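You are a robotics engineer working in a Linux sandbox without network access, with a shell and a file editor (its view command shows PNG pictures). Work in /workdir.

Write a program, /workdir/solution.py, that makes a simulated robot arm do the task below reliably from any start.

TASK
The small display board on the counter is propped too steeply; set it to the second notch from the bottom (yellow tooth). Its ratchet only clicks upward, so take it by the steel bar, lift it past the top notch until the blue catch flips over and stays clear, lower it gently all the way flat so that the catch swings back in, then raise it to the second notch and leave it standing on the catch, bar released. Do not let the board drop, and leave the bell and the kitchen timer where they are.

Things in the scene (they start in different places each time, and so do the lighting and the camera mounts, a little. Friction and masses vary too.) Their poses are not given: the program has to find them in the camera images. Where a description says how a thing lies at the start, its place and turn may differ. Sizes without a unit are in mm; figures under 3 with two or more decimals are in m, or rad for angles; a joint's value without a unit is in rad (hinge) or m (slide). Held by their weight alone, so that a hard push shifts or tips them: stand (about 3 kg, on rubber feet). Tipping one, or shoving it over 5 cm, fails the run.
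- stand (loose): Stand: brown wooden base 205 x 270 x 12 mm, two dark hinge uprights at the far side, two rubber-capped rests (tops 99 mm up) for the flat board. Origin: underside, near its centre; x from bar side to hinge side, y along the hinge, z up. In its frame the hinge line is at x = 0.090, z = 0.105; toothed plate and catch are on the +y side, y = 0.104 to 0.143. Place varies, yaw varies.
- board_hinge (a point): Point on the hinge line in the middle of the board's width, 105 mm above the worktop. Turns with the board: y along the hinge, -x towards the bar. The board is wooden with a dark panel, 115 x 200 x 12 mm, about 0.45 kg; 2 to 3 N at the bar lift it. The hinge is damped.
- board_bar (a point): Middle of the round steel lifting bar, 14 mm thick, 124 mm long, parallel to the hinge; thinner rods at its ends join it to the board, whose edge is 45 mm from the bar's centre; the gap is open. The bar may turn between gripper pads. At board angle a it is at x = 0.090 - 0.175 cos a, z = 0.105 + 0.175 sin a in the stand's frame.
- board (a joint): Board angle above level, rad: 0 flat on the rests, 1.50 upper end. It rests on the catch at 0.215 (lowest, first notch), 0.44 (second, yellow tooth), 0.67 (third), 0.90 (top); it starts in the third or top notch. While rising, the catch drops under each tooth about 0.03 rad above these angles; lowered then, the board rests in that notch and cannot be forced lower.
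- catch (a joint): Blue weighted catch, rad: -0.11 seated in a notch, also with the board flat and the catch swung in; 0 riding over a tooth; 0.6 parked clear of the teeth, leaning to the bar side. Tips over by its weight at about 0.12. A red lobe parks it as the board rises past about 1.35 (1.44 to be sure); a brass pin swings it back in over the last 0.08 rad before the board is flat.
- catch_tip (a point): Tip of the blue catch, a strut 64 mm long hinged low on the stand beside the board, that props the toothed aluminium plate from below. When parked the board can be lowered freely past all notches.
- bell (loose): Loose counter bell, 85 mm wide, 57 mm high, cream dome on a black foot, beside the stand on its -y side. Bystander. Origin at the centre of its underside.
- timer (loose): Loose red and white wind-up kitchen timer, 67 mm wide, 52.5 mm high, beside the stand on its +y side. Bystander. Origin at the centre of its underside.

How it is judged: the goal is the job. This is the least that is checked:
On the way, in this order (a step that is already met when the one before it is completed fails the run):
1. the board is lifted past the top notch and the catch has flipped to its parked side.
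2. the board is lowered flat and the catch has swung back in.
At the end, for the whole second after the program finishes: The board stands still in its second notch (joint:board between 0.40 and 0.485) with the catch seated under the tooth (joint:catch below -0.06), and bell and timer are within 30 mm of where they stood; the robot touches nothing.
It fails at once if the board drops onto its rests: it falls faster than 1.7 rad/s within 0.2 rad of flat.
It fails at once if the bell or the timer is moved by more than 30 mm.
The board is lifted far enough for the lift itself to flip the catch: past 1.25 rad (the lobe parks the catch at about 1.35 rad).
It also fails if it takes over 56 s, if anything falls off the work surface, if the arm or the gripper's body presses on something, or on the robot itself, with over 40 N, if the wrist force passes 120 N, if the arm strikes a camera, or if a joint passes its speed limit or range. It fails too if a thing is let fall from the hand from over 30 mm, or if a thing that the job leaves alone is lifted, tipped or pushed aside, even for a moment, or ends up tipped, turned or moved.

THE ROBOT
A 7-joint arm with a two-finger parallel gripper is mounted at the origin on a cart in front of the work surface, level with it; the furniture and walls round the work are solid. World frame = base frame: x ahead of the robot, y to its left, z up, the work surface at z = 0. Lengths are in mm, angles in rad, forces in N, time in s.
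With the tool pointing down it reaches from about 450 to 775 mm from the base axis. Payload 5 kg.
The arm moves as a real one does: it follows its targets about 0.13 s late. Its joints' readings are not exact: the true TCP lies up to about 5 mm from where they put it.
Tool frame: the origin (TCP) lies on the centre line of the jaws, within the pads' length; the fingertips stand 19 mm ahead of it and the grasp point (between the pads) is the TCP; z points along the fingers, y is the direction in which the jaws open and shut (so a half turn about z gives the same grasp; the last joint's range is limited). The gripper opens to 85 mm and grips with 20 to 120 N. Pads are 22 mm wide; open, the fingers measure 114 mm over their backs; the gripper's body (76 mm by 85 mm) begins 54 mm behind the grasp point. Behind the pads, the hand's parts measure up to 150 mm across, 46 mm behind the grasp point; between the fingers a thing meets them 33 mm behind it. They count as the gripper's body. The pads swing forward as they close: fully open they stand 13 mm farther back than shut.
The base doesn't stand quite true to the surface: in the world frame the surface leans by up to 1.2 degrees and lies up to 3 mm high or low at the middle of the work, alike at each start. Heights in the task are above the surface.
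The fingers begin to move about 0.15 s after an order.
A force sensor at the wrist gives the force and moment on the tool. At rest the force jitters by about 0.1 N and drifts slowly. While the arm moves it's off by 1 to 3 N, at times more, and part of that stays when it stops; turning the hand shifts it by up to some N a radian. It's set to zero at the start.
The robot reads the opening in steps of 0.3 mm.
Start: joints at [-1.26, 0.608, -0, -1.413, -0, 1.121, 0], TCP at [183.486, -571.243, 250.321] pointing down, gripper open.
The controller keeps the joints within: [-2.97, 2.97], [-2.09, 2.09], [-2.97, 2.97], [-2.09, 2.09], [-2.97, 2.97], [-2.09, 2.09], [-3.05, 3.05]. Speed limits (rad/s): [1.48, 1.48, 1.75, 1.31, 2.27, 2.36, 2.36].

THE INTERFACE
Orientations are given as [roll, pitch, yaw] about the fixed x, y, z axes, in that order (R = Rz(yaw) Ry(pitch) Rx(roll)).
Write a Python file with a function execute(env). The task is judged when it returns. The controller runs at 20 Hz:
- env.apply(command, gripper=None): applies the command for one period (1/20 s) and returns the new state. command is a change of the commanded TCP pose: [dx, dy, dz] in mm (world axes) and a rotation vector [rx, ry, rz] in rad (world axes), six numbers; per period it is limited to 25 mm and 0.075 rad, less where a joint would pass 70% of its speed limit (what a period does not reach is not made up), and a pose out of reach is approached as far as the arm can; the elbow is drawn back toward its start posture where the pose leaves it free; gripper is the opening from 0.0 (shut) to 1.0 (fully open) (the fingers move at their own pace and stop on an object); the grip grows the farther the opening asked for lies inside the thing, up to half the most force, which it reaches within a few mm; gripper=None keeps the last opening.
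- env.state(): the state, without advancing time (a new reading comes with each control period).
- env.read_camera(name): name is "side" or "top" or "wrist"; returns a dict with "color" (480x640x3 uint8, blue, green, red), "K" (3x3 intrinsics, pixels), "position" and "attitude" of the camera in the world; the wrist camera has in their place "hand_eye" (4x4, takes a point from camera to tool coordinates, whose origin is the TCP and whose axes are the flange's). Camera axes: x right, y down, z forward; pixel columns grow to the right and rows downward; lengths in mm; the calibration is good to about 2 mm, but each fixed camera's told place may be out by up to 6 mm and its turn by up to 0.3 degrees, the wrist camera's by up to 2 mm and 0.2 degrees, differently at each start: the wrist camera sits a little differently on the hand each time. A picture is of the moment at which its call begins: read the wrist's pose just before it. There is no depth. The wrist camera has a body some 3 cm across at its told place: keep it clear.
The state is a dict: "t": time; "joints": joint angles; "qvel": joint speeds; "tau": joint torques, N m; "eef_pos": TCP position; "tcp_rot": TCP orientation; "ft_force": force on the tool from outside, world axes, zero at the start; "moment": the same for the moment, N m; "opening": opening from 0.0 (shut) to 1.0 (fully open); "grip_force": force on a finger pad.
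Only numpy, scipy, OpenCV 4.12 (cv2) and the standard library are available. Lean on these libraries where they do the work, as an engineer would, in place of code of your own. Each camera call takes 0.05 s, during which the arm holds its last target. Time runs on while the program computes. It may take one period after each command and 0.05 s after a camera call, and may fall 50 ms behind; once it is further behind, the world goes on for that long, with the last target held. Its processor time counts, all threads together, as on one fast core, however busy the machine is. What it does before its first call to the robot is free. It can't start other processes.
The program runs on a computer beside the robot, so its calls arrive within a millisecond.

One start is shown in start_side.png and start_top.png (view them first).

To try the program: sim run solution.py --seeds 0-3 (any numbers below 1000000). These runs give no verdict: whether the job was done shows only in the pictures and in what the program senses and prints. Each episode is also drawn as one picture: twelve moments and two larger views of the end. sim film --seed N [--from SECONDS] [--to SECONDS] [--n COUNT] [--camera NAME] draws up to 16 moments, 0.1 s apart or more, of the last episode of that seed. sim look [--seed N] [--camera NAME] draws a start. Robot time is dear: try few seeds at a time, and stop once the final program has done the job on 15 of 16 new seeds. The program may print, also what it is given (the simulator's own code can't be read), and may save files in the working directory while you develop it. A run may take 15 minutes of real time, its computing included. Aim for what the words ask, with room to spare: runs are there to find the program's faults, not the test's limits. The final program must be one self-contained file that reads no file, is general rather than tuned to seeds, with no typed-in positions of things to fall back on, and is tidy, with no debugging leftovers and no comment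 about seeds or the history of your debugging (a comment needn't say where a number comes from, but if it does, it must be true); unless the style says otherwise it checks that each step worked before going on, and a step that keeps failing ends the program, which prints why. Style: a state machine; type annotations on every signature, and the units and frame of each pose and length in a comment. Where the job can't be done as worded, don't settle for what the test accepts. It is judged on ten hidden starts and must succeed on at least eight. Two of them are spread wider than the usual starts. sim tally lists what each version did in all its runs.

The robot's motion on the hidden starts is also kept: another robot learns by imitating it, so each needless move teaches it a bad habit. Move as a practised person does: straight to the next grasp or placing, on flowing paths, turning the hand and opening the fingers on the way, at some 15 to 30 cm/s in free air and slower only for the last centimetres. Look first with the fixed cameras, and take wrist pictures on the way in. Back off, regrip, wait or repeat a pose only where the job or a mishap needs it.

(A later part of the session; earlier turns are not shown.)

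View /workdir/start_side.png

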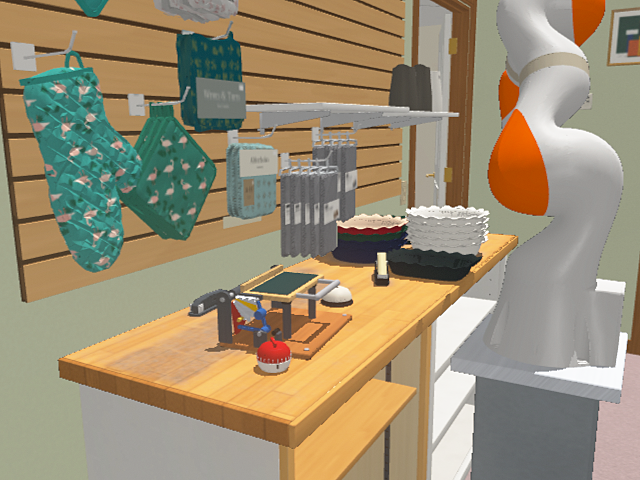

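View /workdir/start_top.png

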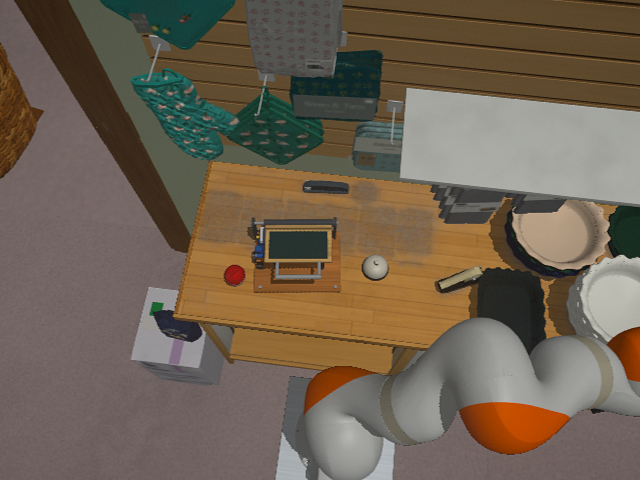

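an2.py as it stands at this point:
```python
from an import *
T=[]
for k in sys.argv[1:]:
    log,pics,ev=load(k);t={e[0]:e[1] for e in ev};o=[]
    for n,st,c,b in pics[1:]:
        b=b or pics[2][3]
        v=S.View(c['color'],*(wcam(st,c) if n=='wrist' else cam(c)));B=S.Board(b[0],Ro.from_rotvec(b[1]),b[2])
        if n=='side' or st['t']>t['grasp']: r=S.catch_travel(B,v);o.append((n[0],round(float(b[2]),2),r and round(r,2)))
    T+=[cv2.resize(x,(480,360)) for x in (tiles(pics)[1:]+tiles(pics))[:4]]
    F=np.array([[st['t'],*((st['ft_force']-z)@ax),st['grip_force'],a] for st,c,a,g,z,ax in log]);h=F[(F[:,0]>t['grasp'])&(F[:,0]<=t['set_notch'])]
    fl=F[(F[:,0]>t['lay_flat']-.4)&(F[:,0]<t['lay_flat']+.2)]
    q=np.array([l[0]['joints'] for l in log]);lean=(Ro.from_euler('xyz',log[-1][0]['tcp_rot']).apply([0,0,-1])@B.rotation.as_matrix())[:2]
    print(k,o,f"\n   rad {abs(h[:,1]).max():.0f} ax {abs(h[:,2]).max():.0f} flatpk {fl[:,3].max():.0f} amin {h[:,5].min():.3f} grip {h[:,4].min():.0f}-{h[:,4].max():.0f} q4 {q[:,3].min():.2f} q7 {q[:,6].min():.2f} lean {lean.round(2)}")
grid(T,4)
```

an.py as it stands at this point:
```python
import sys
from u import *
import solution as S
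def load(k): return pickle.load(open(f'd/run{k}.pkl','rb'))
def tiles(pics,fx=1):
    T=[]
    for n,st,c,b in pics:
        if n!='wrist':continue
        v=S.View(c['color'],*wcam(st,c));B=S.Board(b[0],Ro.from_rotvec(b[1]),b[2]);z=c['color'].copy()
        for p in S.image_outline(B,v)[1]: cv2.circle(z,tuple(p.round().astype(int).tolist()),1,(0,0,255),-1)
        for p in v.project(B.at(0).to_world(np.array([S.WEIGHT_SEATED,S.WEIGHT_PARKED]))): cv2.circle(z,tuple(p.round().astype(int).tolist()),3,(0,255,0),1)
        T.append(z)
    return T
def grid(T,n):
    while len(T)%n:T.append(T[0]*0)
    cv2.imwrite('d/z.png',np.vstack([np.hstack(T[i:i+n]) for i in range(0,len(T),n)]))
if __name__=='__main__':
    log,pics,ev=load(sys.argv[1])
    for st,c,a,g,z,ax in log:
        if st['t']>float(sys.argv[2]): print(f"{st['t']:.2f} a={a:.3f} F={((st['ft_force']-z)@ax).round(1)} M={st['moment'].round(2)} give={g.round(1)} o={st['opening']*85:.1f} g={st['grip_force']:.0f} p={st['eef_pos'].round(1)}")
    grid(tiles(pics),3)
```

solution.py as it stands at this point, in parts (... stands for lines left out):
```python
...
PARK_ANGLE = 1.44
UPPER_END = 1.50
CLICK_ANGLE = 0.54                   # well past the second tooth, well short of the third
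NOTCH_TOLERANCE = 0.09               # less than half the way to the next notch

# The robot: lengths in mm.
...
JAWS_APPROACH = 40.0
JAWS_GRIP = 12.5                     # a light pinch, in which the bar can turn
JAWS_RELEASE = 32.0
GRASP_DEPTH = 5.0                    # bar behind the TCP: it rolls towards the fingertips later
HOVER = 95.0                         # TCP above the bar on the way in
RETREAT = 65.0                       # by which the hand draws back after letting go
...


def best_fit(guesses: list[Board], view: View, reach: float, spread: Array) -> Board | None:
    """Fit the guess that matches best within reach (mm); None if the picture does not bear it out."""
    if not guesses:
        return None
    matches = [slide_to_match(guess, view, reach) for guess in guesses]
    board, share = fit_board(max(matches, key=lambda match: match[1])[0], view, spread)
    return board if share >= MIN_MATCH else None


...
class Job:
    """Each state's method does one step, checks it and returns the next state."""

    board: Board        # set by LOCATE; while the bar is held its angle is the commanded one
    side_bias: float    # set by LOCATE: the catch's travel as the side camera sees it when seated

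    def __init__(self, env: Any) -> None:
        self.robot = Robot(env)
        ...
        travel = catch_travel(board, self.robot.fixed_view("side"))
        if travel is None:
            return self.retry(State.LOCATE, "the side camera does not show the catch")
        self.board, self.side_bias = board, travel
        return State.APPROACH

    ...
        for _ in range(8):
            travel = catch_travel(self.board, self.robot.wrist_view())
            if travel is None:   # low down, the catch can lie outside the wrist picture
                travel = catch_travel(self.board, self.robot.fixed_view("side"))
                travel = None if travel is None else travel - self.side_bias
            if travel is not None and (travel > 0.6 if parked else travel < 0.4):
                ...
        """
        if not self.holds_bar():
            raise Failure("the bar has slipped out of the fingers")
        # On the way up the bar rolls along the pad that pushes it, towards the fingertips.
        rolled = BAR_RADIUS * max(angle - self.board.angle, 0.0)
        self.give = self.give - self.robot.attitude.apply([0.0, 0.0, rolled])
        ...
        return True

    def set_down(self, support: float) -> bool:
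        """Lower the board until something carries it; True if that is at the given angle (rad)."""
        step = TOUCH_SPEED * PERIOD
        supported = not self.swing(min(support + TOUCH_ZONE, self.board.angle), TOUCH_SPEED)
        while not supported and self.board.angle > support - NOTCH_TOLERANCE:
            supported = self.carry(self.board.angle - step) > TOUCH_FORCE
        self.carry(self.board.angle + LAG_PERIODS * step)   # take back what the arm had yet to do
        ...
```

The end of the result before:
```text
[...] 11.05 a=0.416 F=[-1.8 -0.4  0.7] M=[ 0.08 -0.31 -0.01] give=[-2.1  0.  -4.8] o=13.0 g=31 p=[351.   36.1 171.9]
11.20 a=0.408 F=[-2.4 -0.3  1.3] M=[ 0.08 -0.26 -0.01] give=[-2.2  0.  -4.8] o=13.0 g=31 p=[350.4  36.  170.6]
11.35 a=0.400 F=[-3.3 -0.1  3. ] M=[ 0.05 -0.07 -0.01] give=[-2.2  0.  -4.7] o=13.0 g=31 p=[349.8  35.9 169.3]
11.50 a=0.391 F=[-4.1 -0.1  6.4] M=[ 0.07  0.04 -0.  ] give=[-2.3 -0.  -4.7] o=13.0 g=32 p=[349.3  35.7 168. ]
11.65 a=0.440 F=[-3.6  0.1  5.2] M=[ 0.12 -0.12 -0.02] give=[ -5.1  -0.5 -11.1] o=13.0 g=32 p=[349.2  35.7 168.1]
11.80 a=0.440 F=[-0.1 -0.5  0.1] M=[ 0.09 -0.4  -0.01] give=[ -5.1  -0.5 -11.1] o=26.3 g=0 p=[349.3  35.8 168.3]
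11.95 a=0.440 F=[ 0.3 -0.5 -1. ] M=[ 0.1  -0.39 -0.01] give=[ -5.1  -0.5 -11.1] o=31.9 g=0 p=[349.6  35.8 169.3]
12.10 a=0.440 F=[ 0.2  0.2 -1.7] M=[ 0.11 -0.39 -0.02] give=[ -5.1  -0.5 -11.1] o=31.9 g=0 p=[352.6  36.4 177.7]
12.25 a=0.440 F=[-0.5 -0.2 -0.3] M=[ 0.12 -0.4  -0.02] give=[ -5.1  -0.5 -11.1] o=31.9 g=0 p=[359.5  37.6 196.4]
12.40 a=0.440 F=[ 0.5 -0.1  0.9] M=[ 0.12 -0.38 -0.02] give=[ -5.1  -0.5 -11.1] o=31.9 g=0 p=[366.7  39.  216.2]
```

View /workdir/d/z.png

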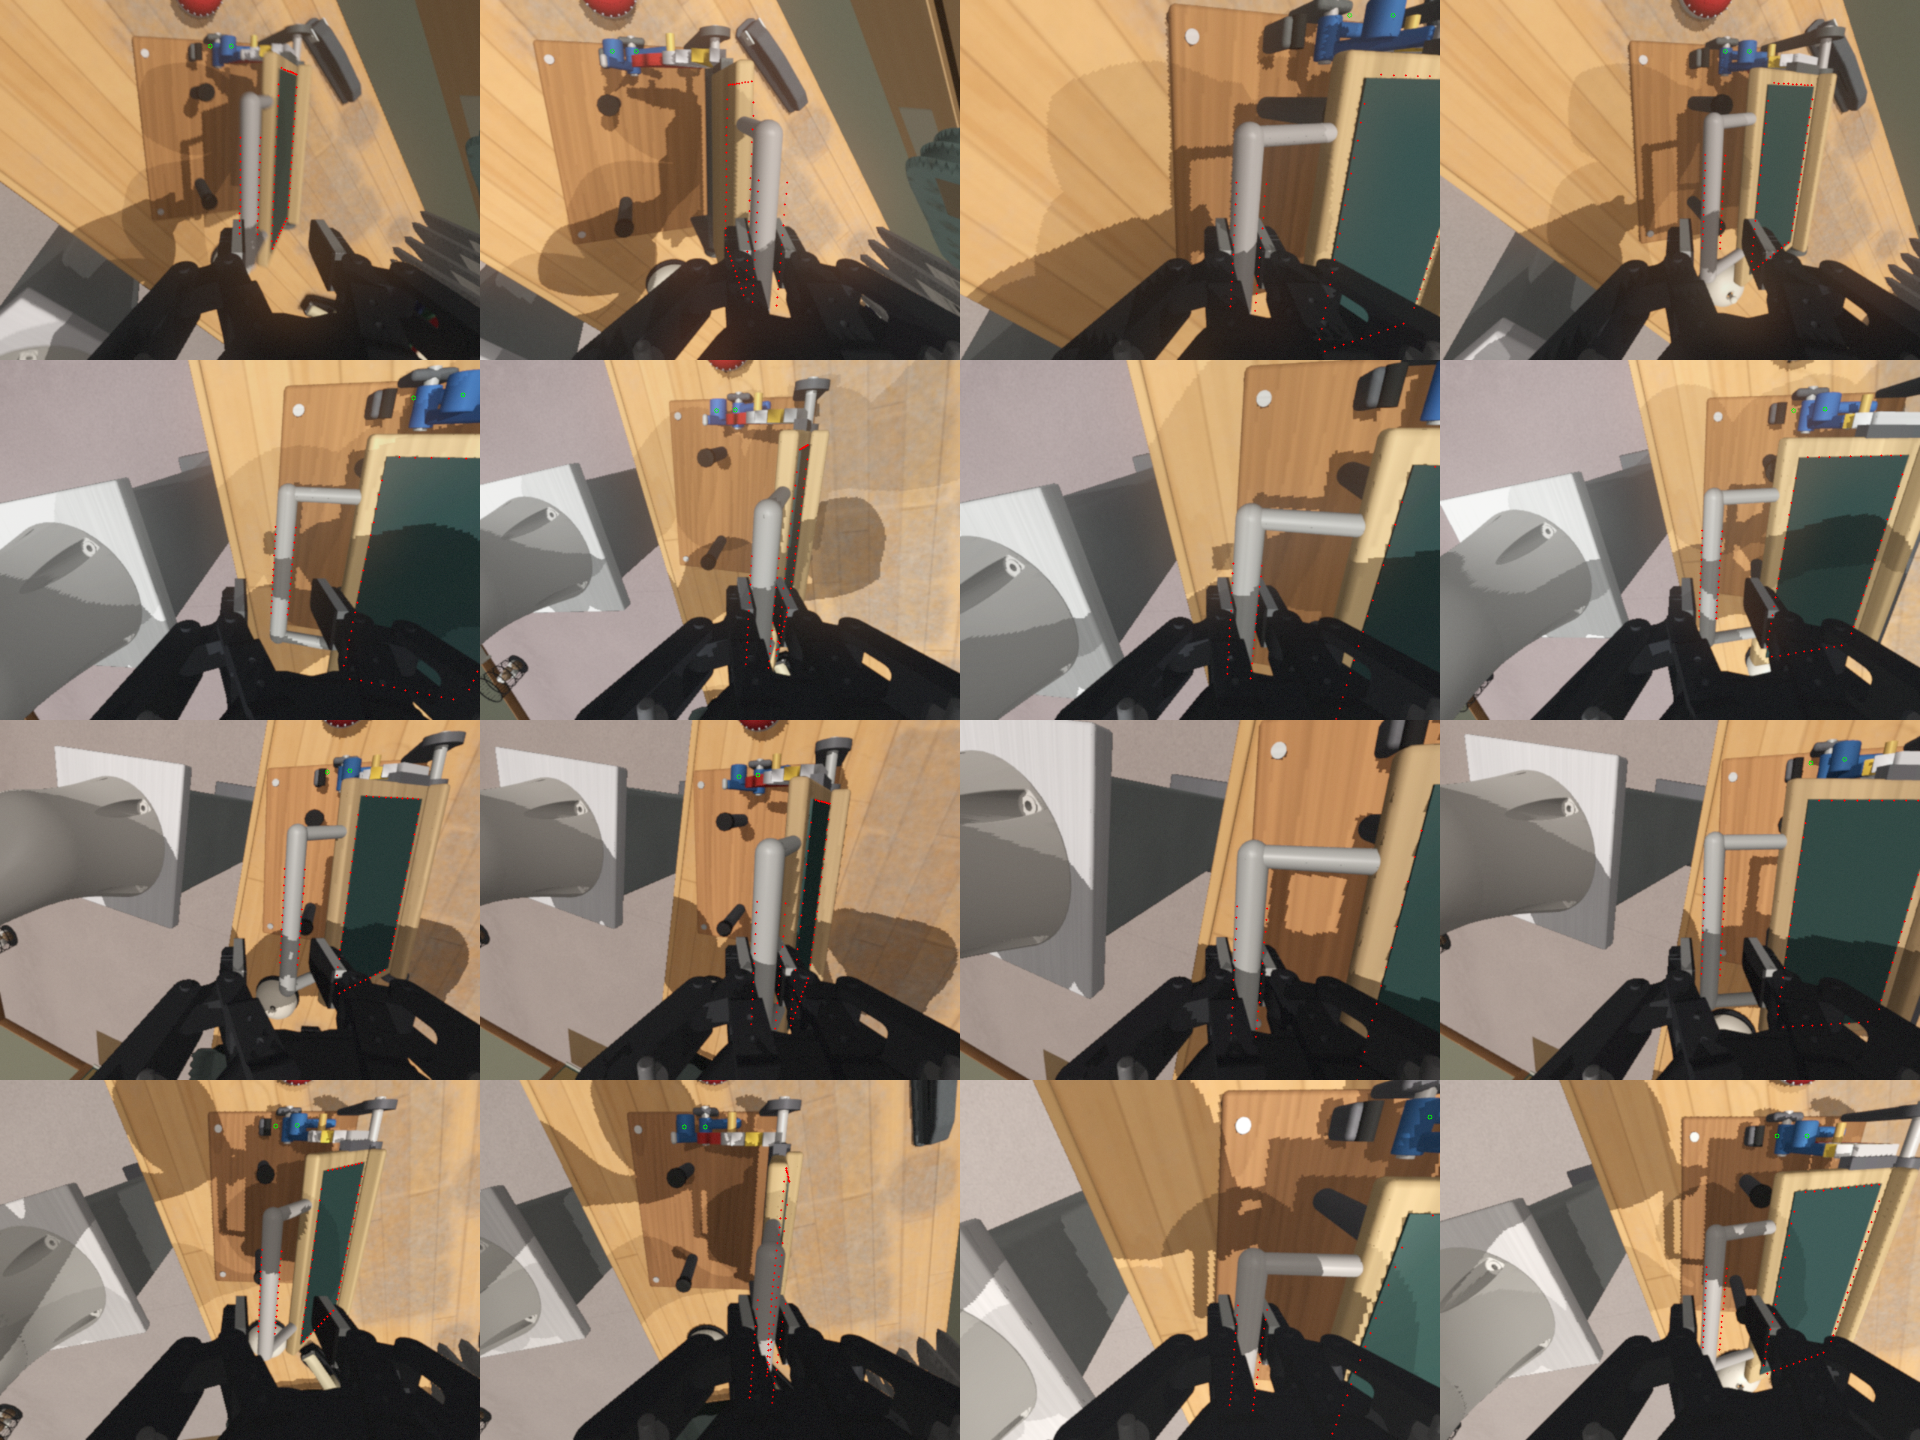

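```bash
cd /workdir; python3 - <<'E'
s=open('solution.py').read()
def rep(a,b):
    global s
    assert a in s,a
    s=s.replace(a,b)
rep('''    board: Board        # set by LOCATE; while the bar is held its angle is the commanded one
    side_bias: float    # set by LOCATE: the catch's travel as the side camera sees it when seated
''','''    # Set by LOCATE.
    board: Board        # best pose so far; while the bar is held, the angle is the commanded one
    side_board: Board   # the first pose, to which the side camera's readings of the catch refer
    side_bias: float    # the side camera's reading of the seated catch
''')
rep("self.board, self.side_bias = board, travel","self.board, self.side_board, self.side_bias = board, board, travel")
rep('catch_travel(self.board, self.robot.fixed_view("side"))','catch_travel(self.side_board, self.robot.fixed_view("side"))')
rep('''    matches = [slide_to_match(guess, view, reach) for guess in guesses]
    board, share = fit_board(max(matches, key=lambda match: match[1])[0], view, spread)
''','''    boards, scores = zip(*(slide_to_match(guess, view, reach) for guess in guesses))
    board, share = fit_board(boards[np.argmax(scores)], view, spread)
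''')
rep("NOTCH_TOLERANCE = 0.09 ","NOTCH_TOLERANCE = 0.10 ")
rep("# bar behind the TCP: it rolls towards the fingertips later","# bar behind the TCP, leaving it room to roll along the pads")
rep("# On the way up the bar rolls along the pad that pushes it, towards the fingertips.","# On the way up the bar tends to roll along the pad that pushes it, towards the fingertips.")
rep('''        """Lower the board until something carries it; True if that is at the given angle (rad)."""''','''        """Lower the board until something carries it; True if that is at the given angle (rad).

        The support then fixes the board's angle anew, as the bar creeps between the pads.
        """''')
rep('''    """Fit the guess that matches best within reach (mm); None if the picture does not bear it out."""''','''    """Fit the guess that matches best within reach (mm); None if the picture does not bear it out.

    spread is as for fit_board.
    """''')
open('solution.py','w').write(s)
E
cat solution.py; python3 -m pyflakes solution.py 2>&1 | head
```

```bash
cd /workdir; sim run solution.py --seeds 500-507
```

```text
"""Reset a ratcheted display board to its second notch.

The top camera finds the stand and the wrist camera refines its pose on the way in. The hand
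pinches the steel bar from above and keeps one attitude while it carries the bar round the hinge:
up until the catch is parked, down onto the rests, up past the yellow tooth, down onto the catch.

Units: mm, rad, N, s. Frames:
  world  the robot's base frame.
  hinge  origin in the middle of the hinge line, x from the bar side to the hinge side, y along
         the hinge towards the catch, z up. Fixed to the stand.
  board  the hinge frame turned about y by the board's angle; the bar lies along -x.
  tool   origin at the TCP, z along the fingers, y across the jaws.
"""
from __future__ import annotations

from dataclasses import dataclass, replace
from enum import Enum, auto
from typing import Any, Callable

import cv2
import numpy as np
from scipy.interpolate import BSpline
from scipy.optimize import least_squares
from scipy.spatial.transform import Rotation

Array = np.ndarray

# The stand: lengths in mm.
HINGE_HEIGHT = 105.0                 # above the worktop
BAR_ARM = 175.0                      # hinge line to the bar's axis
BAR_RADIUS = 7.0
BAR_CLEAR_HALF_LENGTH = 45.0         # stretch of the bar that is clear of its rods
PANEL_CENTRE = np.array([-76.1, 0.0, 5.7])   # middle of the dark panel's face, board frame
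PANEL_HALF_DEPTH = 43.6              # along x, board frame
PANEL_HALF_WIDTH = 88.0              # along y, board frame
WEIGHT_SEATED = np.array([-78.0, 122.0, -23.0])    # the catch's blue weight, seated, hinge frame
WEIGHT_PARKED = np.array([-102.0, 122.0, -30.0])   # the same, parked

# Board angles, rad.
REST_ANGLES = (0.0, 0.215, 0.44, 0.67, 0.90)   # flat, and the four notches
GOAL_NOTCH = 0.44
PARK_ANGLE = 1.44
UPPER_END = 1.50
CLICK_ANGLE = 0.54                   # well past the second tooth, well short of the third
NOTCH_TOLERANCE = 0.10               # less than half the way to the next notch

# The robot: lengths in mm.
PERIOD = 0.05                        # s
LAG_PERIODS = 3                      # by which the arm trails its target
SHOULDER = np.array([0.0, 0.0, 360.0])   # world frame
WRIST_TO_TCP = 280.0
EASY_WRIST_REACH = 440.0             # shoulder to wrist with the elbow well off its limit
MIN_WRIST_REACH = 415.0              # the same with the elbow all but at its limit
MIN_WRIST_Y = 70.0                   # world; keeps the raised wrist off the end of the wall shelf
MAX_DODGE = 80.0                     # by which the wrist may be moved sideways for that
JAW_STROKE = 85.0
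JAWS_APPROACH = 40.0
JAWS_GRIP = 12.5                     # a light pinch, in which the bar can turn
JAWS_RELEASE = 32.0
GRASP_DEPTH = 5.0                    # bar behind the TCP, leaving it room to roll along the pads
HOVER = 95.0                         # TCP above the bar on the way in
RETREAT = 65.0                       # by which the hand draws back after letting go

# Motion.
TRAVEL_SPEED = 280.0                 # mm/s
TRAVEL_ACCEL = 550.0                 # mm/s^2
ARRIVAL_ACCEL = 200.0                # mm/s^2
TURN_SPEED = 1.35                    # rad/s of the hand
TURN_RAMP = 8                        # periods in which the hand's turn starts and stops
SWING_SPEED = 0.85                   # rad/s of the board
SWING_ACCEL = 2.0                    # rad/s^2
TOUCH_SPEED = 0.055                  # rad/s, when feeling for a support
TOUCH_ZONE = 0.02                    # rad above a support at which the feeling begins
TOUCH_FORCE = 5.0                    # N, rise along the bar's path that marks a support
JAM_FORCE = 22.0                     # N along the bar's path
YIELD_GAIN = 0.02                    # mm per N and period, across the bar's path
YIELD_DEADBAND = 1.5                 # N

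MIN_MATCH = 0.55                     # share of the outline that a picture has to confirm
MAX_TRIES = 3                        # per state
TIME_LIMIT = 52.0                    # s


class Failure(Exception):
    """The job cannot go on; the message says why."""


# ---------------------------------------------------------------------------------- geometry

@dataclass(frozen=True)
class Board:
    """Where the board is."""

    hinge: Array         # origin of the hinge frame, mm, world
    rotation: Rotation   # hinge frame to world
    angle: float         # rad above level

    def axes(self) -> Array:
        """The board frame's axes as columns, world."""
        return (self.rotation * Rotation.from_rotvec([0.0, self.angle, 0.0])).as_matrix()

    def to_world(self, points: Array) -> Array:
        """Points from the board frame to the world, mm."""
        return points @ self.axes().T + self.hinge

    def bar(self) -> Array:
        """Middle of the bar, mm, world."""
        return self.to_world(np.array([-BAR_ARM, 0.0, 0.0]))

    def at(self, angle: float) -> Board:
        """The same stand with the board at another angle, rad."""
        return replace(self, angle=angle)


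def wrist_reach(tcp: Array, attitude: Rotation) -> Array:
    """Distance (mm) from shoulder to wrist for one or many TCP poses (mm, world)."""
    return np.linalg.norm(tcp - attitude.apply([0.0, 0.0, WRIST_TO_TCP]) - SHOULDER, axis=-1)


def choose_grasp(board: Board) -> tuple[Rotation, Array]:
    """The hand's attitude (tool to world) and the TCP's offset from the bar's middle (mm, world).

    The jaws lie across the bar with the wrist camera on the catch's side. The hand leans about
    the bar as far towards the robot as the elbow allows with the board flat, which keeps the wrist
    away from the wall when the board is up. Near the shelf it also shifts and leans to the left.
    """
    down = Rotation.from_matrix([[0.0, 1.0, 0.0], [1.0, 0.0, 0.0], [0.0, 0.0, -1.0]])
    flat_bar, top_bar = board.at(0.0).bar(), board.at(PARK_ANGLE).bar()
    for lean in np.linspace(-0.30, 0.35, 66):   # rad; positive tips the wrist towards the hinge
        leaning = board.rotation * Rotation.from_rotvec([0.0, lean, 0.0])
        wrist_y = top_bar[1] + leaning.apply([0.0, 0.0, WRIST_TO_TCP])[1]
        dodge = np.clip(MIN_WRIST_Y - wrist_y, 0.0, MAX_DODGE)
        attitude = leaning * Rotation.from_rotvec([-0.65 * dodge / WRIST_TO_TCP, 0.0, 0.0]) * down
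        offset = board.rotation.apply([0.0, 0.35 * dodge, 0.0]) + attitude.apply([0.0, 0.0, GRASP_DEPTH])
        reach = wrist_reach(flat_bar + offset, attitude)
        if reach >= EASY_WRIST_REACH:
            break
    if reach < MIN_WRIST_REACH:
        raise Failure("the stand is too close to the robot to lay the board flat")
    return attitude, offset


def timed_path(controls: list[Array], top_speed: float, arrival_accel: float) -> tuple[Array, Array]:
    """Sample a B-spline once a period, from rest to rest.

    Takes control points (mm, world), the top speed (mm/s) and the braking (mm/s^2); returns the
    points (mm, world) and the length of path that is left after each (mm).
    """
    degree = min(3, len(controls) - 1)
    knots = np.r_[[0.0] * degree, np.linspace(0, 1, len(controls) - degree + 1), [1.0] * degree]
    curve = BSpline(knots, np.array(controls), degree)(np.linspace(0, 1, 400))
    done = np.r_[0.0, np.cumsum(np.linalg.norm(np.diff(curve, axis=0), axis=1))]
    left = done[-1] - done
    speed = np.sqrt(np.minimum(2 * TRAVEL_ACCEL * done, 2 * arrival_accel * left))
    speed = np.minimum(speed, top_speed)
    clock = np.r_[0.0, np.cumsum(2 * np.diff(done) / np.maximum(speed[1:] + speed[:-1], 1e-6))]
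    ticks = np.linspace(0, clock[-1], int(np.ceil(clock[-1] / PERIOD)) + 1)[1:]
    points = np.column_stack([np.interp(ticks, clock, column) for column in curve.T])
    return points, np.interp(ticks, clock, left)


def shortest_turn(start: Rotation, goal: Rotation, arm_swing: float) -> Array:
    """Change of roll, pitch and yaw (rad, world) that turns the last joint least.

    arm_swing (rad) is how far the whole arm turns about the base meanwhile.
    """
    carried = np.array([0.0, 0.0, arm_swing])
    change = goal.as_euler("xyz") - start.as_euler("xyz") - carried
    return (change + np.pi) % (2 * np.pi) - np.pi + carried


def timed_turn(start: Rotation, turn: Array, periods: int, total: int) -> Rotation:
    """Attitudes (tool to world) for total periods that make a turn (rad) in the first periods."""
    counts = np.arange(1, total + 1)
    done = np.cumsum(np.clip(np.minimum(counts, periods - counts), 0, TURN_RAMP))
    return Rotation.from_euler("xyz", start.as_euler("xyz") + np.outer(done / done[-1], turn))


def plan_approach(start: Array, start_attitude: Rotation, goal: Array,
                  attitude: Rotation) -> tuple[Array, Rotation, Array]:
    """A path between two TCP poses (mm, world) that ends along the fingers.

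    It passes as close round the base as the elbow allows, which keeps the hand clear of the wall
    and what hangs on it, and is slow enough for the hand to finish turning before it descends.
    Returns, per period, the point, the attitude and the length of path left (mm).
    """
    over = goal + [0.0, 0.0, HOVER]
    descent = [over, goal - attitude.apply([0.0, 0.0, 0.5 * HOVER]), goal]
    distance = np.linalg.norm(over - start)
    bearings = np.arctan2([start[1], over[1]], [start[0], over[0]])   # rad about the base
    half_way = np.array([np.cos(bearings.mean()), np.sin(bearings.mean())])
    turn = shortest_turn(start_attitude, attitude, bearings[1] - bearings[0])
    turn_periods = int(np.linalg.norm(turn) / (TURN_SPEED * PERIOD)) + TURN_RAMP
    speed = min(max(distance, HOVER) / (turn_periods * PERIOD), TRAVEL_SPEED)
    for radius in np.arange(400.0, 600.0, 15.0):   # mm from the base axis
        via = np.r_[radius * half_way, max(start[2], over[2])]
        lead_in = over + HOVER * (via - over) / np.linalg.norm(via - over)
        sweep = [via, lead_in] if distance > 2.0 * HOVER else []
        points, left = timed_path([start, *sweep, *descent], speed, ARRIVAL_ACCEL)
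        periods = max(int(np.sum(left > HOVER)), turn_periods)
        attitudes = timed_turn(start_attitude, turn, periods, len(points))
        reaches = wrist_reach(points, attitudes)
        if reaches.min() >= min(EASY_WRIST_REACH, reaches[-1]) - 1.0:
            break
    return points, attitudes, left


# ------------------------------------------------------------------------------------ vision

class View:
    """A picture with its camera's pose."""

    def __init__(self, color: Array, intrinsics: Array, axes: Array, position: Array) -> None:
        self.color = color
        self.intrinsics = np.asarray(intrinsics, float)   # pixels
        self.axes = axes                                  # camera to world
        self.position = np.asarray(position, float)       # mm, world
        # Red less blue is high on wood, even in shadow, and low on the panel and on steel.
        difference = cv2.subtract(color[..., 2], color[..., 0], dtype=cv2.CV_32F)
        self.warmth = cv2.GaussianBlur(difference, (5, 5), 0.7)

    def project(self, points: Array) -> Array:
        """Pixels of points given in mm, world."""
        rays = (points - self.position) @ self.axes @ self.intrinsics.T
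        return rays[..., :2] / rays[..., 2:]

    def contains(self, pixels: Array) -> Array:
        """Which of the pixels lie in the picture."""
        return np.all((pixels >= 0) & (pixels < self.warmth.shape[::-1]), axis=-1)

    def pixels_per_mm(self, point: Array) -> float:
        """The picture's scale at a point, mm, world."""
        return float(self.intrinsics[0, 0] / np.linalg.norm(point - self.position))

    def on_level(self, pixels: Array, height: float) -> Array:
        """Points (mm, world) at which the pixels' rays reach a height (mm, world)."""
        rays = np.c_[pixels, np.ones(len(pixels))] @ np.linalg.inv(self.intrinsics).T @ self.axes.T
        return self.position + rays * ((height - self.position[2]) / rays[:, 2:])

    def warmth_at(self, pixels: Array) -> Array:
        """Warmth at a 2-D grid of pixels; NaN outside the picture."""
        return cv2.remap(self.warmth, pixels.astype(np.float32), None, cv2.INTER_LINEAR,
                         borderMode=cv2.BORDER_CONSTANT, borderValue=np.nan)


def outline(board: Board, view: View) -> tuple[Array, Array, Array]:
    """Points on the panel's edges and on the bar's silhouette.

    Returns the points (mm), the edges' directions and the outward directions, board frame.
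    """
    x_axis, y_axis, _ = np.eye(3)
    eye = (view.position - board.bar()) @ board.axes()
    across = np.cross(eye, y_axis)
    across /= np.linalg.norm(across)
    depth, width = PANEL_HALF_DEPTH, PANEL_HALF_WIDTH
    edges = []   # middle, direction, half length, outward, number of points
    for side in (-1.0, 1.0):
        edges += [
            (PANEL_CENTRE + side * depth * x_axis, y_axis, width, side * x_axis, 18),
            (PANEL_CENTRE + side * width * y_axis, x_axis, depth, side * y_axis, 10),
            (side * BAR_RADIUS * across - BAR_ARM * x_axis, y_axis, BAR_CLEAR_HALF_LENGTH,
             side * across, 14),
        ]
    rows = [(middle + share * half * along, along, outward)
            for middle, along, half, outward, count in edges
            for share in np.linspace(-0.85, 0.85, count)]
    points, directions, outwards = np.array(rows).transpose(1, 0, 2)
    return points, directions, outwards


def image_outline(board: Board, view: View) -> tuple[Array, Array, Array]:
    """The outline's points (mm, board frame), their pixels and their outward image normals."""
    points, along, outward = outline(board, view)
    pixels, ahead, outside = view.project(
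        board.to_world(np.array([points, points + along, points + outward])))
    normals = (ahead - pixels)[:, ::-1] * [1.0, -1.0]
    normals *= np.sign(np.sum(normals * (outside - pixels), axis=1, keepdims=True))
    return points, pixels, normals / np.maximum(np.linalg.norm(normals, axis=1, keepdims=True), 1e-9)


def slide_to_match(board: Board, view: View, reach: float) -> tuple[Board, float]:
    """Shift the stand on the worktop by up to reach (mm) to where its outline fits best.

    Also returns the mean rise of warmth across the outline there.
    """
    points, _, normals = image_outline(board, view)
    steps = np.arange(-reach, reach + 1.0, 3.0)
    shifts = np.array([(x, y, 0.0) for x in steps for y in steps])
    pixels = view.project(board.to_world(points) + shifts[:, None])
    probe = normals * max(1.5, 3.0 * view.pixels_per_mm(board.bar()))
    rise = view.warmth_at(pixels + probe) - view.warmth_at(pixels - probe)
    scores = np.clip(np.nan_to_num(rise), -80.0, 80.0).mean(axis=1)
    best = int(np.argmax(scores))
    return replace(board, hinge=board.hinge + shifts[best]), float(scores[best])


def find_edges(board: Board, view: View, reach: float) -> tuple[Array, Array, Array]:
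    """Look up to reach (pixels) either side of the outline for a step from cool to wood.

    Returns the points that have one (mm, board frame), the steps' pixels and their normals.
< truncated lines 301-387 >
...: View) -> float | None:
    """The angle (rad) at which the board stands in a wrist picture, or None."""
    angles = np.arange(0.0, 1.0, 0.02)
    scores = [slide_to_match(board.at(angle), view, 0.0)[1] for angle in angles]
    return float(angles[np.argmax(scores)]) if max(scores) > 15.0 else None


def catch_travel(board: Board, view: View) -> float | None:
    """Where the catch's blue weight is seen, from 0 seated to 1 parked; None if it is not seen."""
    places = board.at(0.0).to_world(np.array([WEIGHT_SEATED, WEIGHT_PARKED]))
    seated, parked = view.project(places)
    if not view.contains(np.array([seated, parked])).all():
        return None
    scale = view.pixels_per_mm(places[0])
    centre, half = (seated + parked) / 2, int(45.0 * scale)
    patch = cv2.getRectSubPix(view.warmth, (2 * half + 1, 2 * half + 1), tuple(centre))
    # The weight is the thickest blue part, so it stays the coolest spot under a blur.
    coolest, _, pixel, _ = cv2.minMaxLoc(cv2.GaussianBlur(patch, (0, 0), 5.0 * scale))
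    if coolest > -10.0:
        return None
    stroke = parked - seated
    return float((centre + pixel - half - seated) @ stroke / (stroke @ stroke))


# ------------------------------------------------------------------------------------- robot

class Robot:
    """The arm, with a record of the pose it was last told to take."""

    def __init__(self, env: Any) -> None:
        self.env = env
        self.state = env.state()
        self.target, self.attitude = self.pose()   # mm, world; tool to world
        self.force_zero = np.zeros(3)              # N, world

    def pose(self) -> tuple[Array, Rotation]:
        """The measured TCP position (mm, world) and attitude (tool to world)."""
        return np.array(self.state["eef_pos"]), Rotation.from_euler("xyz", self.state["tcp_rot"])

    def force(self) -> Array:
        """Force on the tool, N, world."""
        return np.asarray(self.state["ft_force"]) - self.force_zero

    def jaws(self) -> float:
        """The opening, mm."""
        return float(self.state["opening"]) * JAW_STROKE

    def step(self, target: Array | None = None, attitude: Rotation | None = None,
             jaws: float | None = None) -> None:
        """Spend one period on a target (mm, world), an attitude and an opening (mm)."""
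        if self.state["t"] > TIME_LIMIT:
            raise Failure("out of time")
        target = self.target if target is None else target
        attitude = self.attitude if attitude is None else attitude
        command = np.r_[target - self.target, (attitude * self.attitude.inv()).as_rotvec()]
        self.state = self.env.apply(command, None if jaws is None else jaws / JAW_STROKE)
        self.target, self.attitude = target, attitude

    def wait(self, periods: int) -> None:
        """Hold the target."""
        for _ in range(periods):
            self.step()

    def settle(self) -> None:
        """Let the arm come to rest and take the pose it has reached as the target."""
        self.wait(2 * LAG_PERIODS)
        self.target, self.attitude = self.pose()

    def move_to(self, goal: Array) -> None:
        """Go straight to a point, mm, world."""
        for point in timed_path([self.target, goal], TRAVEL_SPEED, TRAVEL_ACCEL)[0]:
            self.step(point)

    def fixed_view(self, name: str) -> View:
        """A picture from the top or the side camera."""
        shot = self.env.read_camera(name)
        axes = Rotation.from_euler("xyz", shot["attitude"]).as_matrix()
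        return View(shot["color"], shot["K"], axes, shot["position"])

    def wrist_view(self) -> View:
        """A picture from the wrist camera."""
        self.state = self.env.state()
        position, attitude = self.pose()
        shot = self.env.read_camera("wrist")
        mount = np.array(shot["hand_eye"])   # camera to tool, mm
        return View(shot["color"], shot["K"], attitude.as_matrix() @ mount[:3, :3],
                    position + attitude.apply(mount[:3, 3]))


# ----------------------------------------------------------------------------- state machine

class State(Enum):
    LOCATE = auto()
    APPROACH = auto()
    GRASP = auto()
    BACK_OFF = auto()
    PARK_CATCH = auto()
    LAY_FLAT = auto()
    SET_NOTCH = auto()
    RELEASE = auto()
    INSPECT = auto()
    DONE = auto()


class Job:
    """Each state's method does one step, checks it and returns the next state."""

    # Set by LOCATE.
    board: Board        # best pose so far; while the bar is held, the angle is the commanded one
    side_board: Board   # the first pose, to which the side camera's readings of the catch refer
    side_bias: float    # the side camera's reading of the seated catch

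    def __init__(self, env: Any) -> None:
        self.robot = Robot(env)
        self.give = np.zeros(3)   # TCP target less the bar's modelled place, mm, world
        self.trouble = ""         # why the last step had to be repeated

    def run(self) -> None:
        """Step through the states until the job is done."""
        steps: dict[State, Callable[[], State]] = {
            State.LOCATE: self.locate,
            State.APPROACH: self.approach,
            State.GRASP: self.grasp,
            State.BACK_OFF: self.back_off,
            State.PARK_CATCH: self.park_catch,
            State.LAY_FLAT: self.lay_flat,
            State.SET_NOTCH: self.set_notch,
            State.RELEASE: self.release,
            State.INSPECT: self.inspect,
        }
        tries = dict.fromkeys(steps, 0)
        state = State.LOCATE
        while state is not State.DONE:
            tries[state] += 1
            if tries[state] > MAX_TRIES:
                raise Failure(f"{state.name} tried {MAX_TRIES} times: {self.trouble}")
            state = steps[state]()

    def retry(self, state: State, trouble: str) -> State:
        """Note what went wrong and pass on the state that mends it."""
        self.trouble = trouble
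        print(f"{trouble}; going to {state.name}")
        return state

    def locate(self) -> State:
        """Find the stand with the top camera and its catch with the side camera."""
        board = locate_from_above(self.robot.fixed_view("top"))
        if board is None:
            return self.retry(State.LOCATE, "the top camera does not show the board")
        travel = catch_travel(board, self.robot.fixed_view("side"))
        if travel is None:
            return self.retry(State.LOCATE, "the side camera does not show the catch")
        self.board, self.side_board, self.side_bias = board, board, travel
        return State.APPROACH

    def approach(self) -> State:
        """Sweep over the bar and down astride it, steering by wrist pictures on the way."""
        robot = self.robot
        planned = self.board
        attitude, offset = choose_grasp(planned)
        path = plan_approach(robot.target, robot.attitude, planned.bar() + offset, attitude)
        looks = [HOVER, 0.55 * HOVER]             # path left at each picture, mm
        shift, twist = np.zeros(3), np.zeros(3)   # corrections: mm and rad, world
        wanted_shift, wanted_twist = np.zeros(3), np.zeros(3)
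        seen = False
        for point, turned, left in zip(*path):
            shift += 0.25 * (wanted_shift - shift)
            twist += 0.25 * (wanted_twist - twist)
            robot.step(point + shift, Rotation.from_rotvec(twist) * turned, JAWS_APPROACH)
            if looks and left < looks[0]:
                del looks[0]
                board = locate_from_wrist(self.board, robot.wrist_view())
                if board is not None:
                    self.board, seen = board, True
                    wanted_shift = board.bar() - planned.bar()
                    wanted_twist = np.cross(planned.axes()[:, 1], board.axes()[:, 1])
                elif not looks and not seen:
                    return self.retry(State.BACK_OFF, "the wrist camera does not show the board")
            if left < HOVER and np.linalg.norm(robot.force()) > 12.0:
                return self.retry(State.BACK_OFF, "the fingers struck something")
        if np.linalg.norm(robot.pose()[0] - robot.target) > 4.0:
            return self.retry(State.BACK_OFF, "the hand did not arrive at the bar")
        return State.GRASP

    def grasp(self) -> State:
        """Close on the bar."""
        robot = self.robot
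        robot.step(jaws=JAWS_GRIP)
        robot.wait(2)   # the fingers have yet to touch, so the force is the sensor's own
        robot.force_zero = np.array(robot.state["ft_force"])
        self.give = robot.target - self.board.bar()
        for _ in range(20):
            before = robot.jaws()
            robot.step()
            if robot.state["grip_force"] > 5.0 and abs(robot.jaws() - before) < 0.4:
                break
        if not self.holds_bar():
            return self.retry(State.BACK_OFF, "the fingers missed the bar")
        return State.PARK_CATCH

    def back_off(self) -> State:
        """Open and rise clear of the bar for another approach."""
        self.robot.settle()
        self.let_go()
        return State.APPROACH

    def park_catch(self) -> State:
        """Lift the board until the lobe has thrown the catch clear."""
        for angle in (PARK_ANGLE, UPPER_END - 0.02):
            self.swing(angle)
            if self.see_catch(parked=True):
                return State.LAY_FLAT
        return self.retry(State.PARK_CATCH, "the catch has not flipped over")

    def lay_flat(self) -> State:
        """Lower the board onto its rests, which swings the catch back in."""
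        if not self.set_down(0.0):
            return self.retry(State.PARK_CATCH, "the board did not come down onto its rests")
        if not self.see_catch(parked=False):
            return self.retry(State.LAY_FLAT, "the catch has not swung back in")
        return State.SET_NOTCH

    def set_notch(self) -> State:
        """Raise the board past the yellow tooth and lower it onto the catch."""
        self.swing(CLICK_ANGLE)
        if not self.set_down(GOAL_NOTCH):
            return self.retry(State.PARK_CATCH, "the catch did not take the board in the second notch")
        return State.RELEASE

    def release(self) -> State:
        """Leave the board standing on the catch."""
        self.let_go()
        return State.INSPECT

    def inspect(self) -> State:
        """Confirm the notch and the catch in the cameras."""
        angle = measure_angle(self.board, self.robot.wrist_view())
        if angle is None:
            return self.retry(State.INSPECT, "the wrist camera does not show the board")
        self.board = self.board.at(angle)
        if abs(angle - GOAL_NOTCH) > NOTCH_TOLERANCE:
            return self.retry(State.APPROACH, f"the board stands at {angle:.2f} rad")
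        if not self.see_catch(parked=False):
            return self.retry(State.INSPECT, "the catch is not seen seated")
        print(f"done: the board stands on the catch at {angle:.2f} rad")
        return State.DONE

    def see_catch(self, parked: bool) -> bool:
        """Watch briefly for the catch to be parked or, with parked False, swung in."""
        for _ in range(8):
            travel = catch_travel(self.board, self.robot.wrist_view())
            if travel is None:   # low down, the catch can lie outside the wrist picture
                travel = catch_travel(self.side_board, self.robot.fixed_view("side"))
                travel = None if travel is None else travel - self.side_bias
            if travel is not None and (travel > 0.6 if parked else travel < 0.4):
                return True
        return False

    def holds_bar(self) -> bool:
        """Whether something as thick as the bar is between the pads."""
        return self.robot.state["grip_force"] > 2.0 and abs(self.robot.jaws() - 2 * BAR_RADIUS) < 5.0

    def let_go(self) -> None:
        """Open the jaws and draw back along the fingers, clear of the bar."""
        robot = self.robot
        for _ in range(20):
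            robot.step(jaws=JAWS_RELEASE)
            if robot.jaws() > 2 * BAR_RADIUS + 6.0:
                robot.move_to(robot.target - robot.attitude.apply([0.0, 0.0, RETREAT]))
                return
        raise Failure("the gripper does not open")

    def carry(self, angle: float) -> float:
        """Spend one period taking the bar to a board angle (rad), yielding across its path.

        Returns the force (N) with which the bar pushes the hand upward along that path.
        """
        if not self.holds_bar():
            raise Failure("the bar has slipped out of the fingers")
        # On the way up the bar tends to roll along the pad that pushes it, towards the fingertips.
        rolled = BAR_RADIUS * max(angle - self.board.angle, 0.0)
        self.give = self.give - self.robot.attitude.apply([0.0, 0.0, rolled])
        self.board = self.board.at(angle)
        axes = self.board.axes()
        force = self.robot.force() @ axes   # N, board frame
        strain = force[:2] - np.clip(force[:2], -YIELD_DEADBAND, YIELD_DEADBAND)
        self.give = self.give + axes[:, :2] @ (YIELD_GAIN * strain)
        self.robot.step(self.board.bar() + self.give)
        return float(self.robot.force() @ axes[:, 2])

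    def swing(self, goal: float, end_speed: float = 0.0) -> bool:
        """Turn the board to an angle (rad), arriving at end_speed (rad/s); False if blocked."""
        sign = np.sign(goal - self.board.angle)
        speed = 0.0
        while (left := abs(goal - self.board.angle)) > 1e-6:
            braking = np.sqrt(end_speed ** 2 + 2 * SWING_ACCEL * left) - SWING_ACCEL * PERIOD / 2
            speed = min(speed + SWING_ACCEL * PERIOD, SWING_SPEED, max(braking, 0.03))
            if -sign * self.carry(self.board.angle + sign * min(speed * PERIOD, left)) > JAM_FORCE:
                return False
        return True

    def set_down(self, support: float) -> bool:
        """Lower the board until something carries it; True if that is at the given angle (rad).

        The support then fixes the board's angle anew, as the bar creeps between the pads.
        """
        step = TOUCH_SPEED * PERIOD
        supported = not self.swing(min(support + TOUCH_ZONE, self.board.angle), TOUCH_SPEED)
        while not supported and self.board.angle > support - NOTCH_TOLERANCE:
            supported = self.carry(self.board.angle - step) > TOUCH_FORCE
        self.carry(self.board.angle + LAG_PERIODS * step)   # take back what the arm had yet to do
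        if not supported or abs(self.board.angle - support) > NOTCH_TOLERANCE:
            return False
        self.board = self.board.at(support)
        self.give = self.robot.target - self.board.bar()
        return True


def execute(env: Any) -> None:
    """Set the board to its second notch, or print why that could not be done."""
    try:
        Job(env).run()
    except Failure as failure:
        print(f"stopped: {failure}")
```

```text
seed 500: ran (14.3 s)
  peaks (forces smoothed over 0.04 s; joint_speed as a share of its limit): {'wrist_N': 18.51, 'joint_speed': 0.41}
  printed:
    done: the board stands on the catch at 0.44 rad
seed 501: ran (13.9 s)
  peaks (forces smoothed over 0.04 s; joint_speed as a share of its limit): {'wrist_N': 22.07, 'joint_speed': 0.4}
  printed:
    done: the board stands on the catch at 0.44 rad
seed 502: ran (13.95 s)
  peaks (forces smoothed over 0.04 s; joint_speed as a share of its limit): {'wrist_N': 13.27, 'joint_speed': 0.41}
  printed:
    done: the board stands on the catch at 0.44 rad
seed 503: ran (14.05 s)
  peaks (forces smoothed over 0.04 s; joint_speed as a share of its limit): {'wrist_N': 21.08, 'joint_speed': 0.44}
  printed:
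    done: the board stands on the catch at 0.42 rad
seed 504: ran (14.7 s)
  peaks (forces smoothed over 0.04 s; joint_speed as a share of its limit): {'wrist_N': 13.35, 'joint_speed': 0.47}
  printed:
    done: the board stands on the catch at 0.42 rad
seed 505: ran (14.6 s)
  peaks (forces smoothed over 0.04 s; joint_speed as a share of its limit): {'wrist_N': 17.89, 'joint_speed': 0.44}
  printed:
    done: the board stands on the catch at 0.44 rad
seed 506: ran (13.95 s)
  peaks (forces smoothed over 0.04 s; joint_speed as a share of its limit): {'wrist_N': 13.7, 'joint_speed': 0.45}
  printed:
    done: the board stands on the catch at 0.40 rad
seed 507: ran (13.85 s)
  peaks (forces smoothed over 0.04 s; joint_speed as a share of its limit): {'wrist_N': 13.34, 'joint_speed': 0.42}
  printed:
    done: the board stands on the catch at 0.44 rad
seed 500 drawn, picture: /workdir/pics/film_27_500.png
seed 501 drawn, picture: /workdir/pics/film_27_501.png
seed 502 drawn, picture: /workdir/pics/film_27_502.png
seed 503 drawn, picture: /workdir/pics/film_27_503.png
seed 504 drawn, picture: /workdir/pics/film_27_504.png
seed 505 drawn, picture: /workdir/pics/film_27_505.png
seed 506 drawn, picture: /workdir/pics/film_27_506.png
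seed 507 drawn, picture: /workdir/pics/film_27_507.png
8 run
```

View /workdir/pics/film_27_506.png

```bash
cd /workdir; cat solution.py wrap.txt > dev.py; sim run dev.py --seeds 506; python3 an2.py 16; cat > t7.py <<'E'
from an import *
for k in sys.argv[1:]:
    log,pics,ev=load(k);W=[p for p in pics if p[0]=='wrist'];p=W[-1];b=p[3];B=S.Board(b[0],Ro.from_rotvec(b[1]),.44);v=S.View(p[2]['color'],*wcam(p[1],p[2]))
    g,_=S.slide_to_match(B,v,9.);r,sh=S.fit_board(g,v,np.array([5,5,5,.02,.1,.03]))
    print(k,S.measure_angle(B,v),'hinge shift',((r.hinge-B.hinge)@B.rotation.as_matrix()).round(1),'bar',((r.bar()-B.bar())@B.rotation.as_matrix()).round(1),'rot',(B.rotation.inv()*r.rotation).as_rotvec().round(3),'abs tilt',r.rotation.as_euler('xyz')[:2].round(3),round(sh,2))
E
python3 t7.py 0 2 3 4 5 6 7 8 9 10 12 13 14 15 16
```

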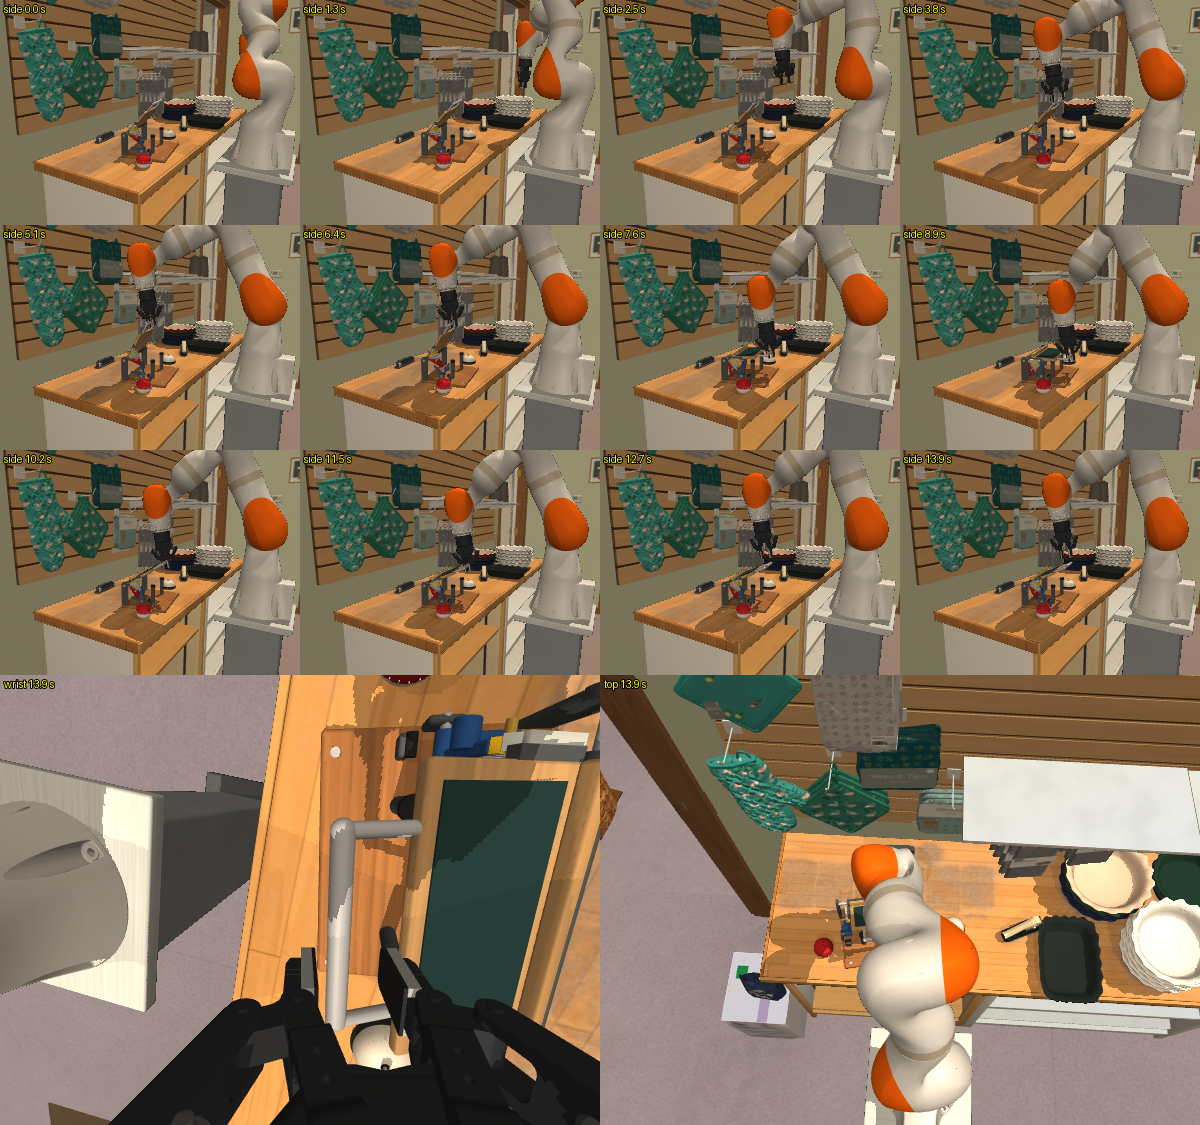

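```text
seed 506: ran (13.95 s)
  peaks (forces smoothed over 0.04 s; joint_speed as a share of its limit): {'wrist_N': 13.5, 'joint_speed': 0.45}
  printed:
    done: the board stands on the catch at 0.40 rad
    locate t=0.10 h=[547.1 157.8 105. ] e=[ 0.    -0.     0.193] a=0.900 give=[0. 0. 0.] jaws=85.1 gf=0
    approach t=4.15 h=[552.  161.1 110.4] e=[-0.003 -0.019  0.201] a=0.900 give=[0. 0. 0.] jaws=39.9 gf=0
    grasp t=4.55 h=[552.  161.1 110.4] e=[-0.003 -0.019  0.201] a=0.900 give=[-0.8 -0.2 -4.9] jaws=13.0 gf=25
    park_catch t=5.65 h=[552.  161.1 110.4] e=[-0.003 -0.019  0.201] a=1.440 give=[ 0.4  0.1 -2.7] jaws=13.0 gf=24
    lay_flat t=8.90 h=[552.  161.1 110.4] e=[-0.003 -0.019  0.201] a=0.000 give=[-3.3  0.1 -7.3] jaws=13.0 gf=29
    set_notch t=11.60 h=[552.  161.1 110.4] e=[-0.003 -0.019  0.201] a=0.440 give=[ -4.3  -0.2 -10.7] jaws=13.0 gf=30
    release t=12.55 h=[552.  161.1 110.4] e=[-0.003 -0.019  0.201] a=0.440 give=[ -4.3  -0.2 -10.7] jaws=31.9 gf=0
    inspect t=12.65 h=[552.  161.1 110.4] e=[-0.003 -0.019  0.201] a=0.400 give=[ -4.3  -0.2 -10.7] jaws=31.9 gf=0
    log 16
seed 506 drawn, picture: /workdir/pics/film_28_506.png
1 run
16 [('s', 0.9, -0.24), ('w', 1.44, 1.0), ('w', 0.0, None), ('s', 0.0, 0.04), ('w', 0.44, -0.02), ('w', 0.4, -0.03)] 
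   rad 13 ax 5 flatpk 14 amin -0.038 grip 24-30 q4 -1.99 q7 -1.46 lean [ 0.19 -0.  ]
0 0.42 hinge shift [ 0.1  0.9 -0.8] bar [ 0.   0.2 -0.9] rot [ 0.005 -0.001  0.002] abs tilt [ 0.005 -0.006] 0.83
2 0.42 hinge shift [-2.6  0.1  2.1] bar [-2.4  0.4  2.5] rot [-0.     0.002 -0.002] abs tilt [ 0.001 -0.01 ] 0.81
3 0.44 hinge shift [ 0.4  0.6 -0.6] bar [ 0.6  0.2 -0.2] rot [0.005 0.003 0.   ] abs tilt [ 0.009 -0.008] 0.82
4 0.44 hinge shift [-0.9  0.4  0.5] bar [-0.5  0.5  1.2] rot [-0.001  0.005 -0.   ] abs tilt [ 0.001 -0.008] 0.8
5 0.44 hinge shift [-2.4  0.1  2.9] bar [-2.  -0.4  3.9] rot [ 0.008  0.006 -0.   ] abs tilt [ 0.006 -0.007] 0.77
6 0.44 hinge shift [-2.5  0.6  1.4] bar [-1.6  0.1  3.4] rot [0.005 0.013 0.   ] abs tilt [ 0.007 -0.006] 0.75
7 0.44 hinge shift [-0.2  1.   0.1] bar [ 0.  -0.2  0.5] rot [0.008 0.002 0.004] abs tilt [ 0.01  -0.007] 0.77
8 0.46 hinge shift [0.6 0.  0.6] bar [ 0.1  0.  -0.6] rot [ 0.002 -0.007 -0.001] abs tilt [-0.005 -0.015] 0.8
9 0.44 hinge shift [-2.1  0.1 -0.3] bar [-1.4 -0.4  1.2] rot [0.003 0.01  0.002] abs tilt [ 0.003 -0.008] 0.77
10 0.44 hinge shift [-0.3  0.3  0.3] bar [-0.2  0.3  0.6] rot [-0.001  0.001  0.001] abs tilt [ 0.004 -0.004] 0.79
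12 0.42 hinge shift [-1.3 -1.4  1.4] bar [-2.  -1.3 -0.1] rot [-0.001 -0.009 -0.001] abs tilt [ 0.004 -0.006] 0.77
13 0.46 hinge shift [0.5 0.1 0. ] bar [ 0.1 -0.1 -0.8] rot [ 0.003 -0.005 -0.   ] abs tilt [-0.004 -0.015] 0.79
14 0.42 hinge shift [-0.8  0.5  1.3] bar [-0.5  0.2  2. ] rot [0.001 0.005 0.002] abs tilt [-0.001 -0.012] 0.8
15 0.42 hinge shift [-2.2  0.7 -0.5] bar [-2.   0.3 -0. ] rot [0.001 0.003 0.002] abs tilt [ 0.003 -0.009] 0.81
16 0.4 hinge shift [-2.8  0.7  1.4] bar [-2.8  0.6  1.5] rot [ 0.004  0.001 -0.001] abs tilt [ 0.001 -0.019] 0.81
```

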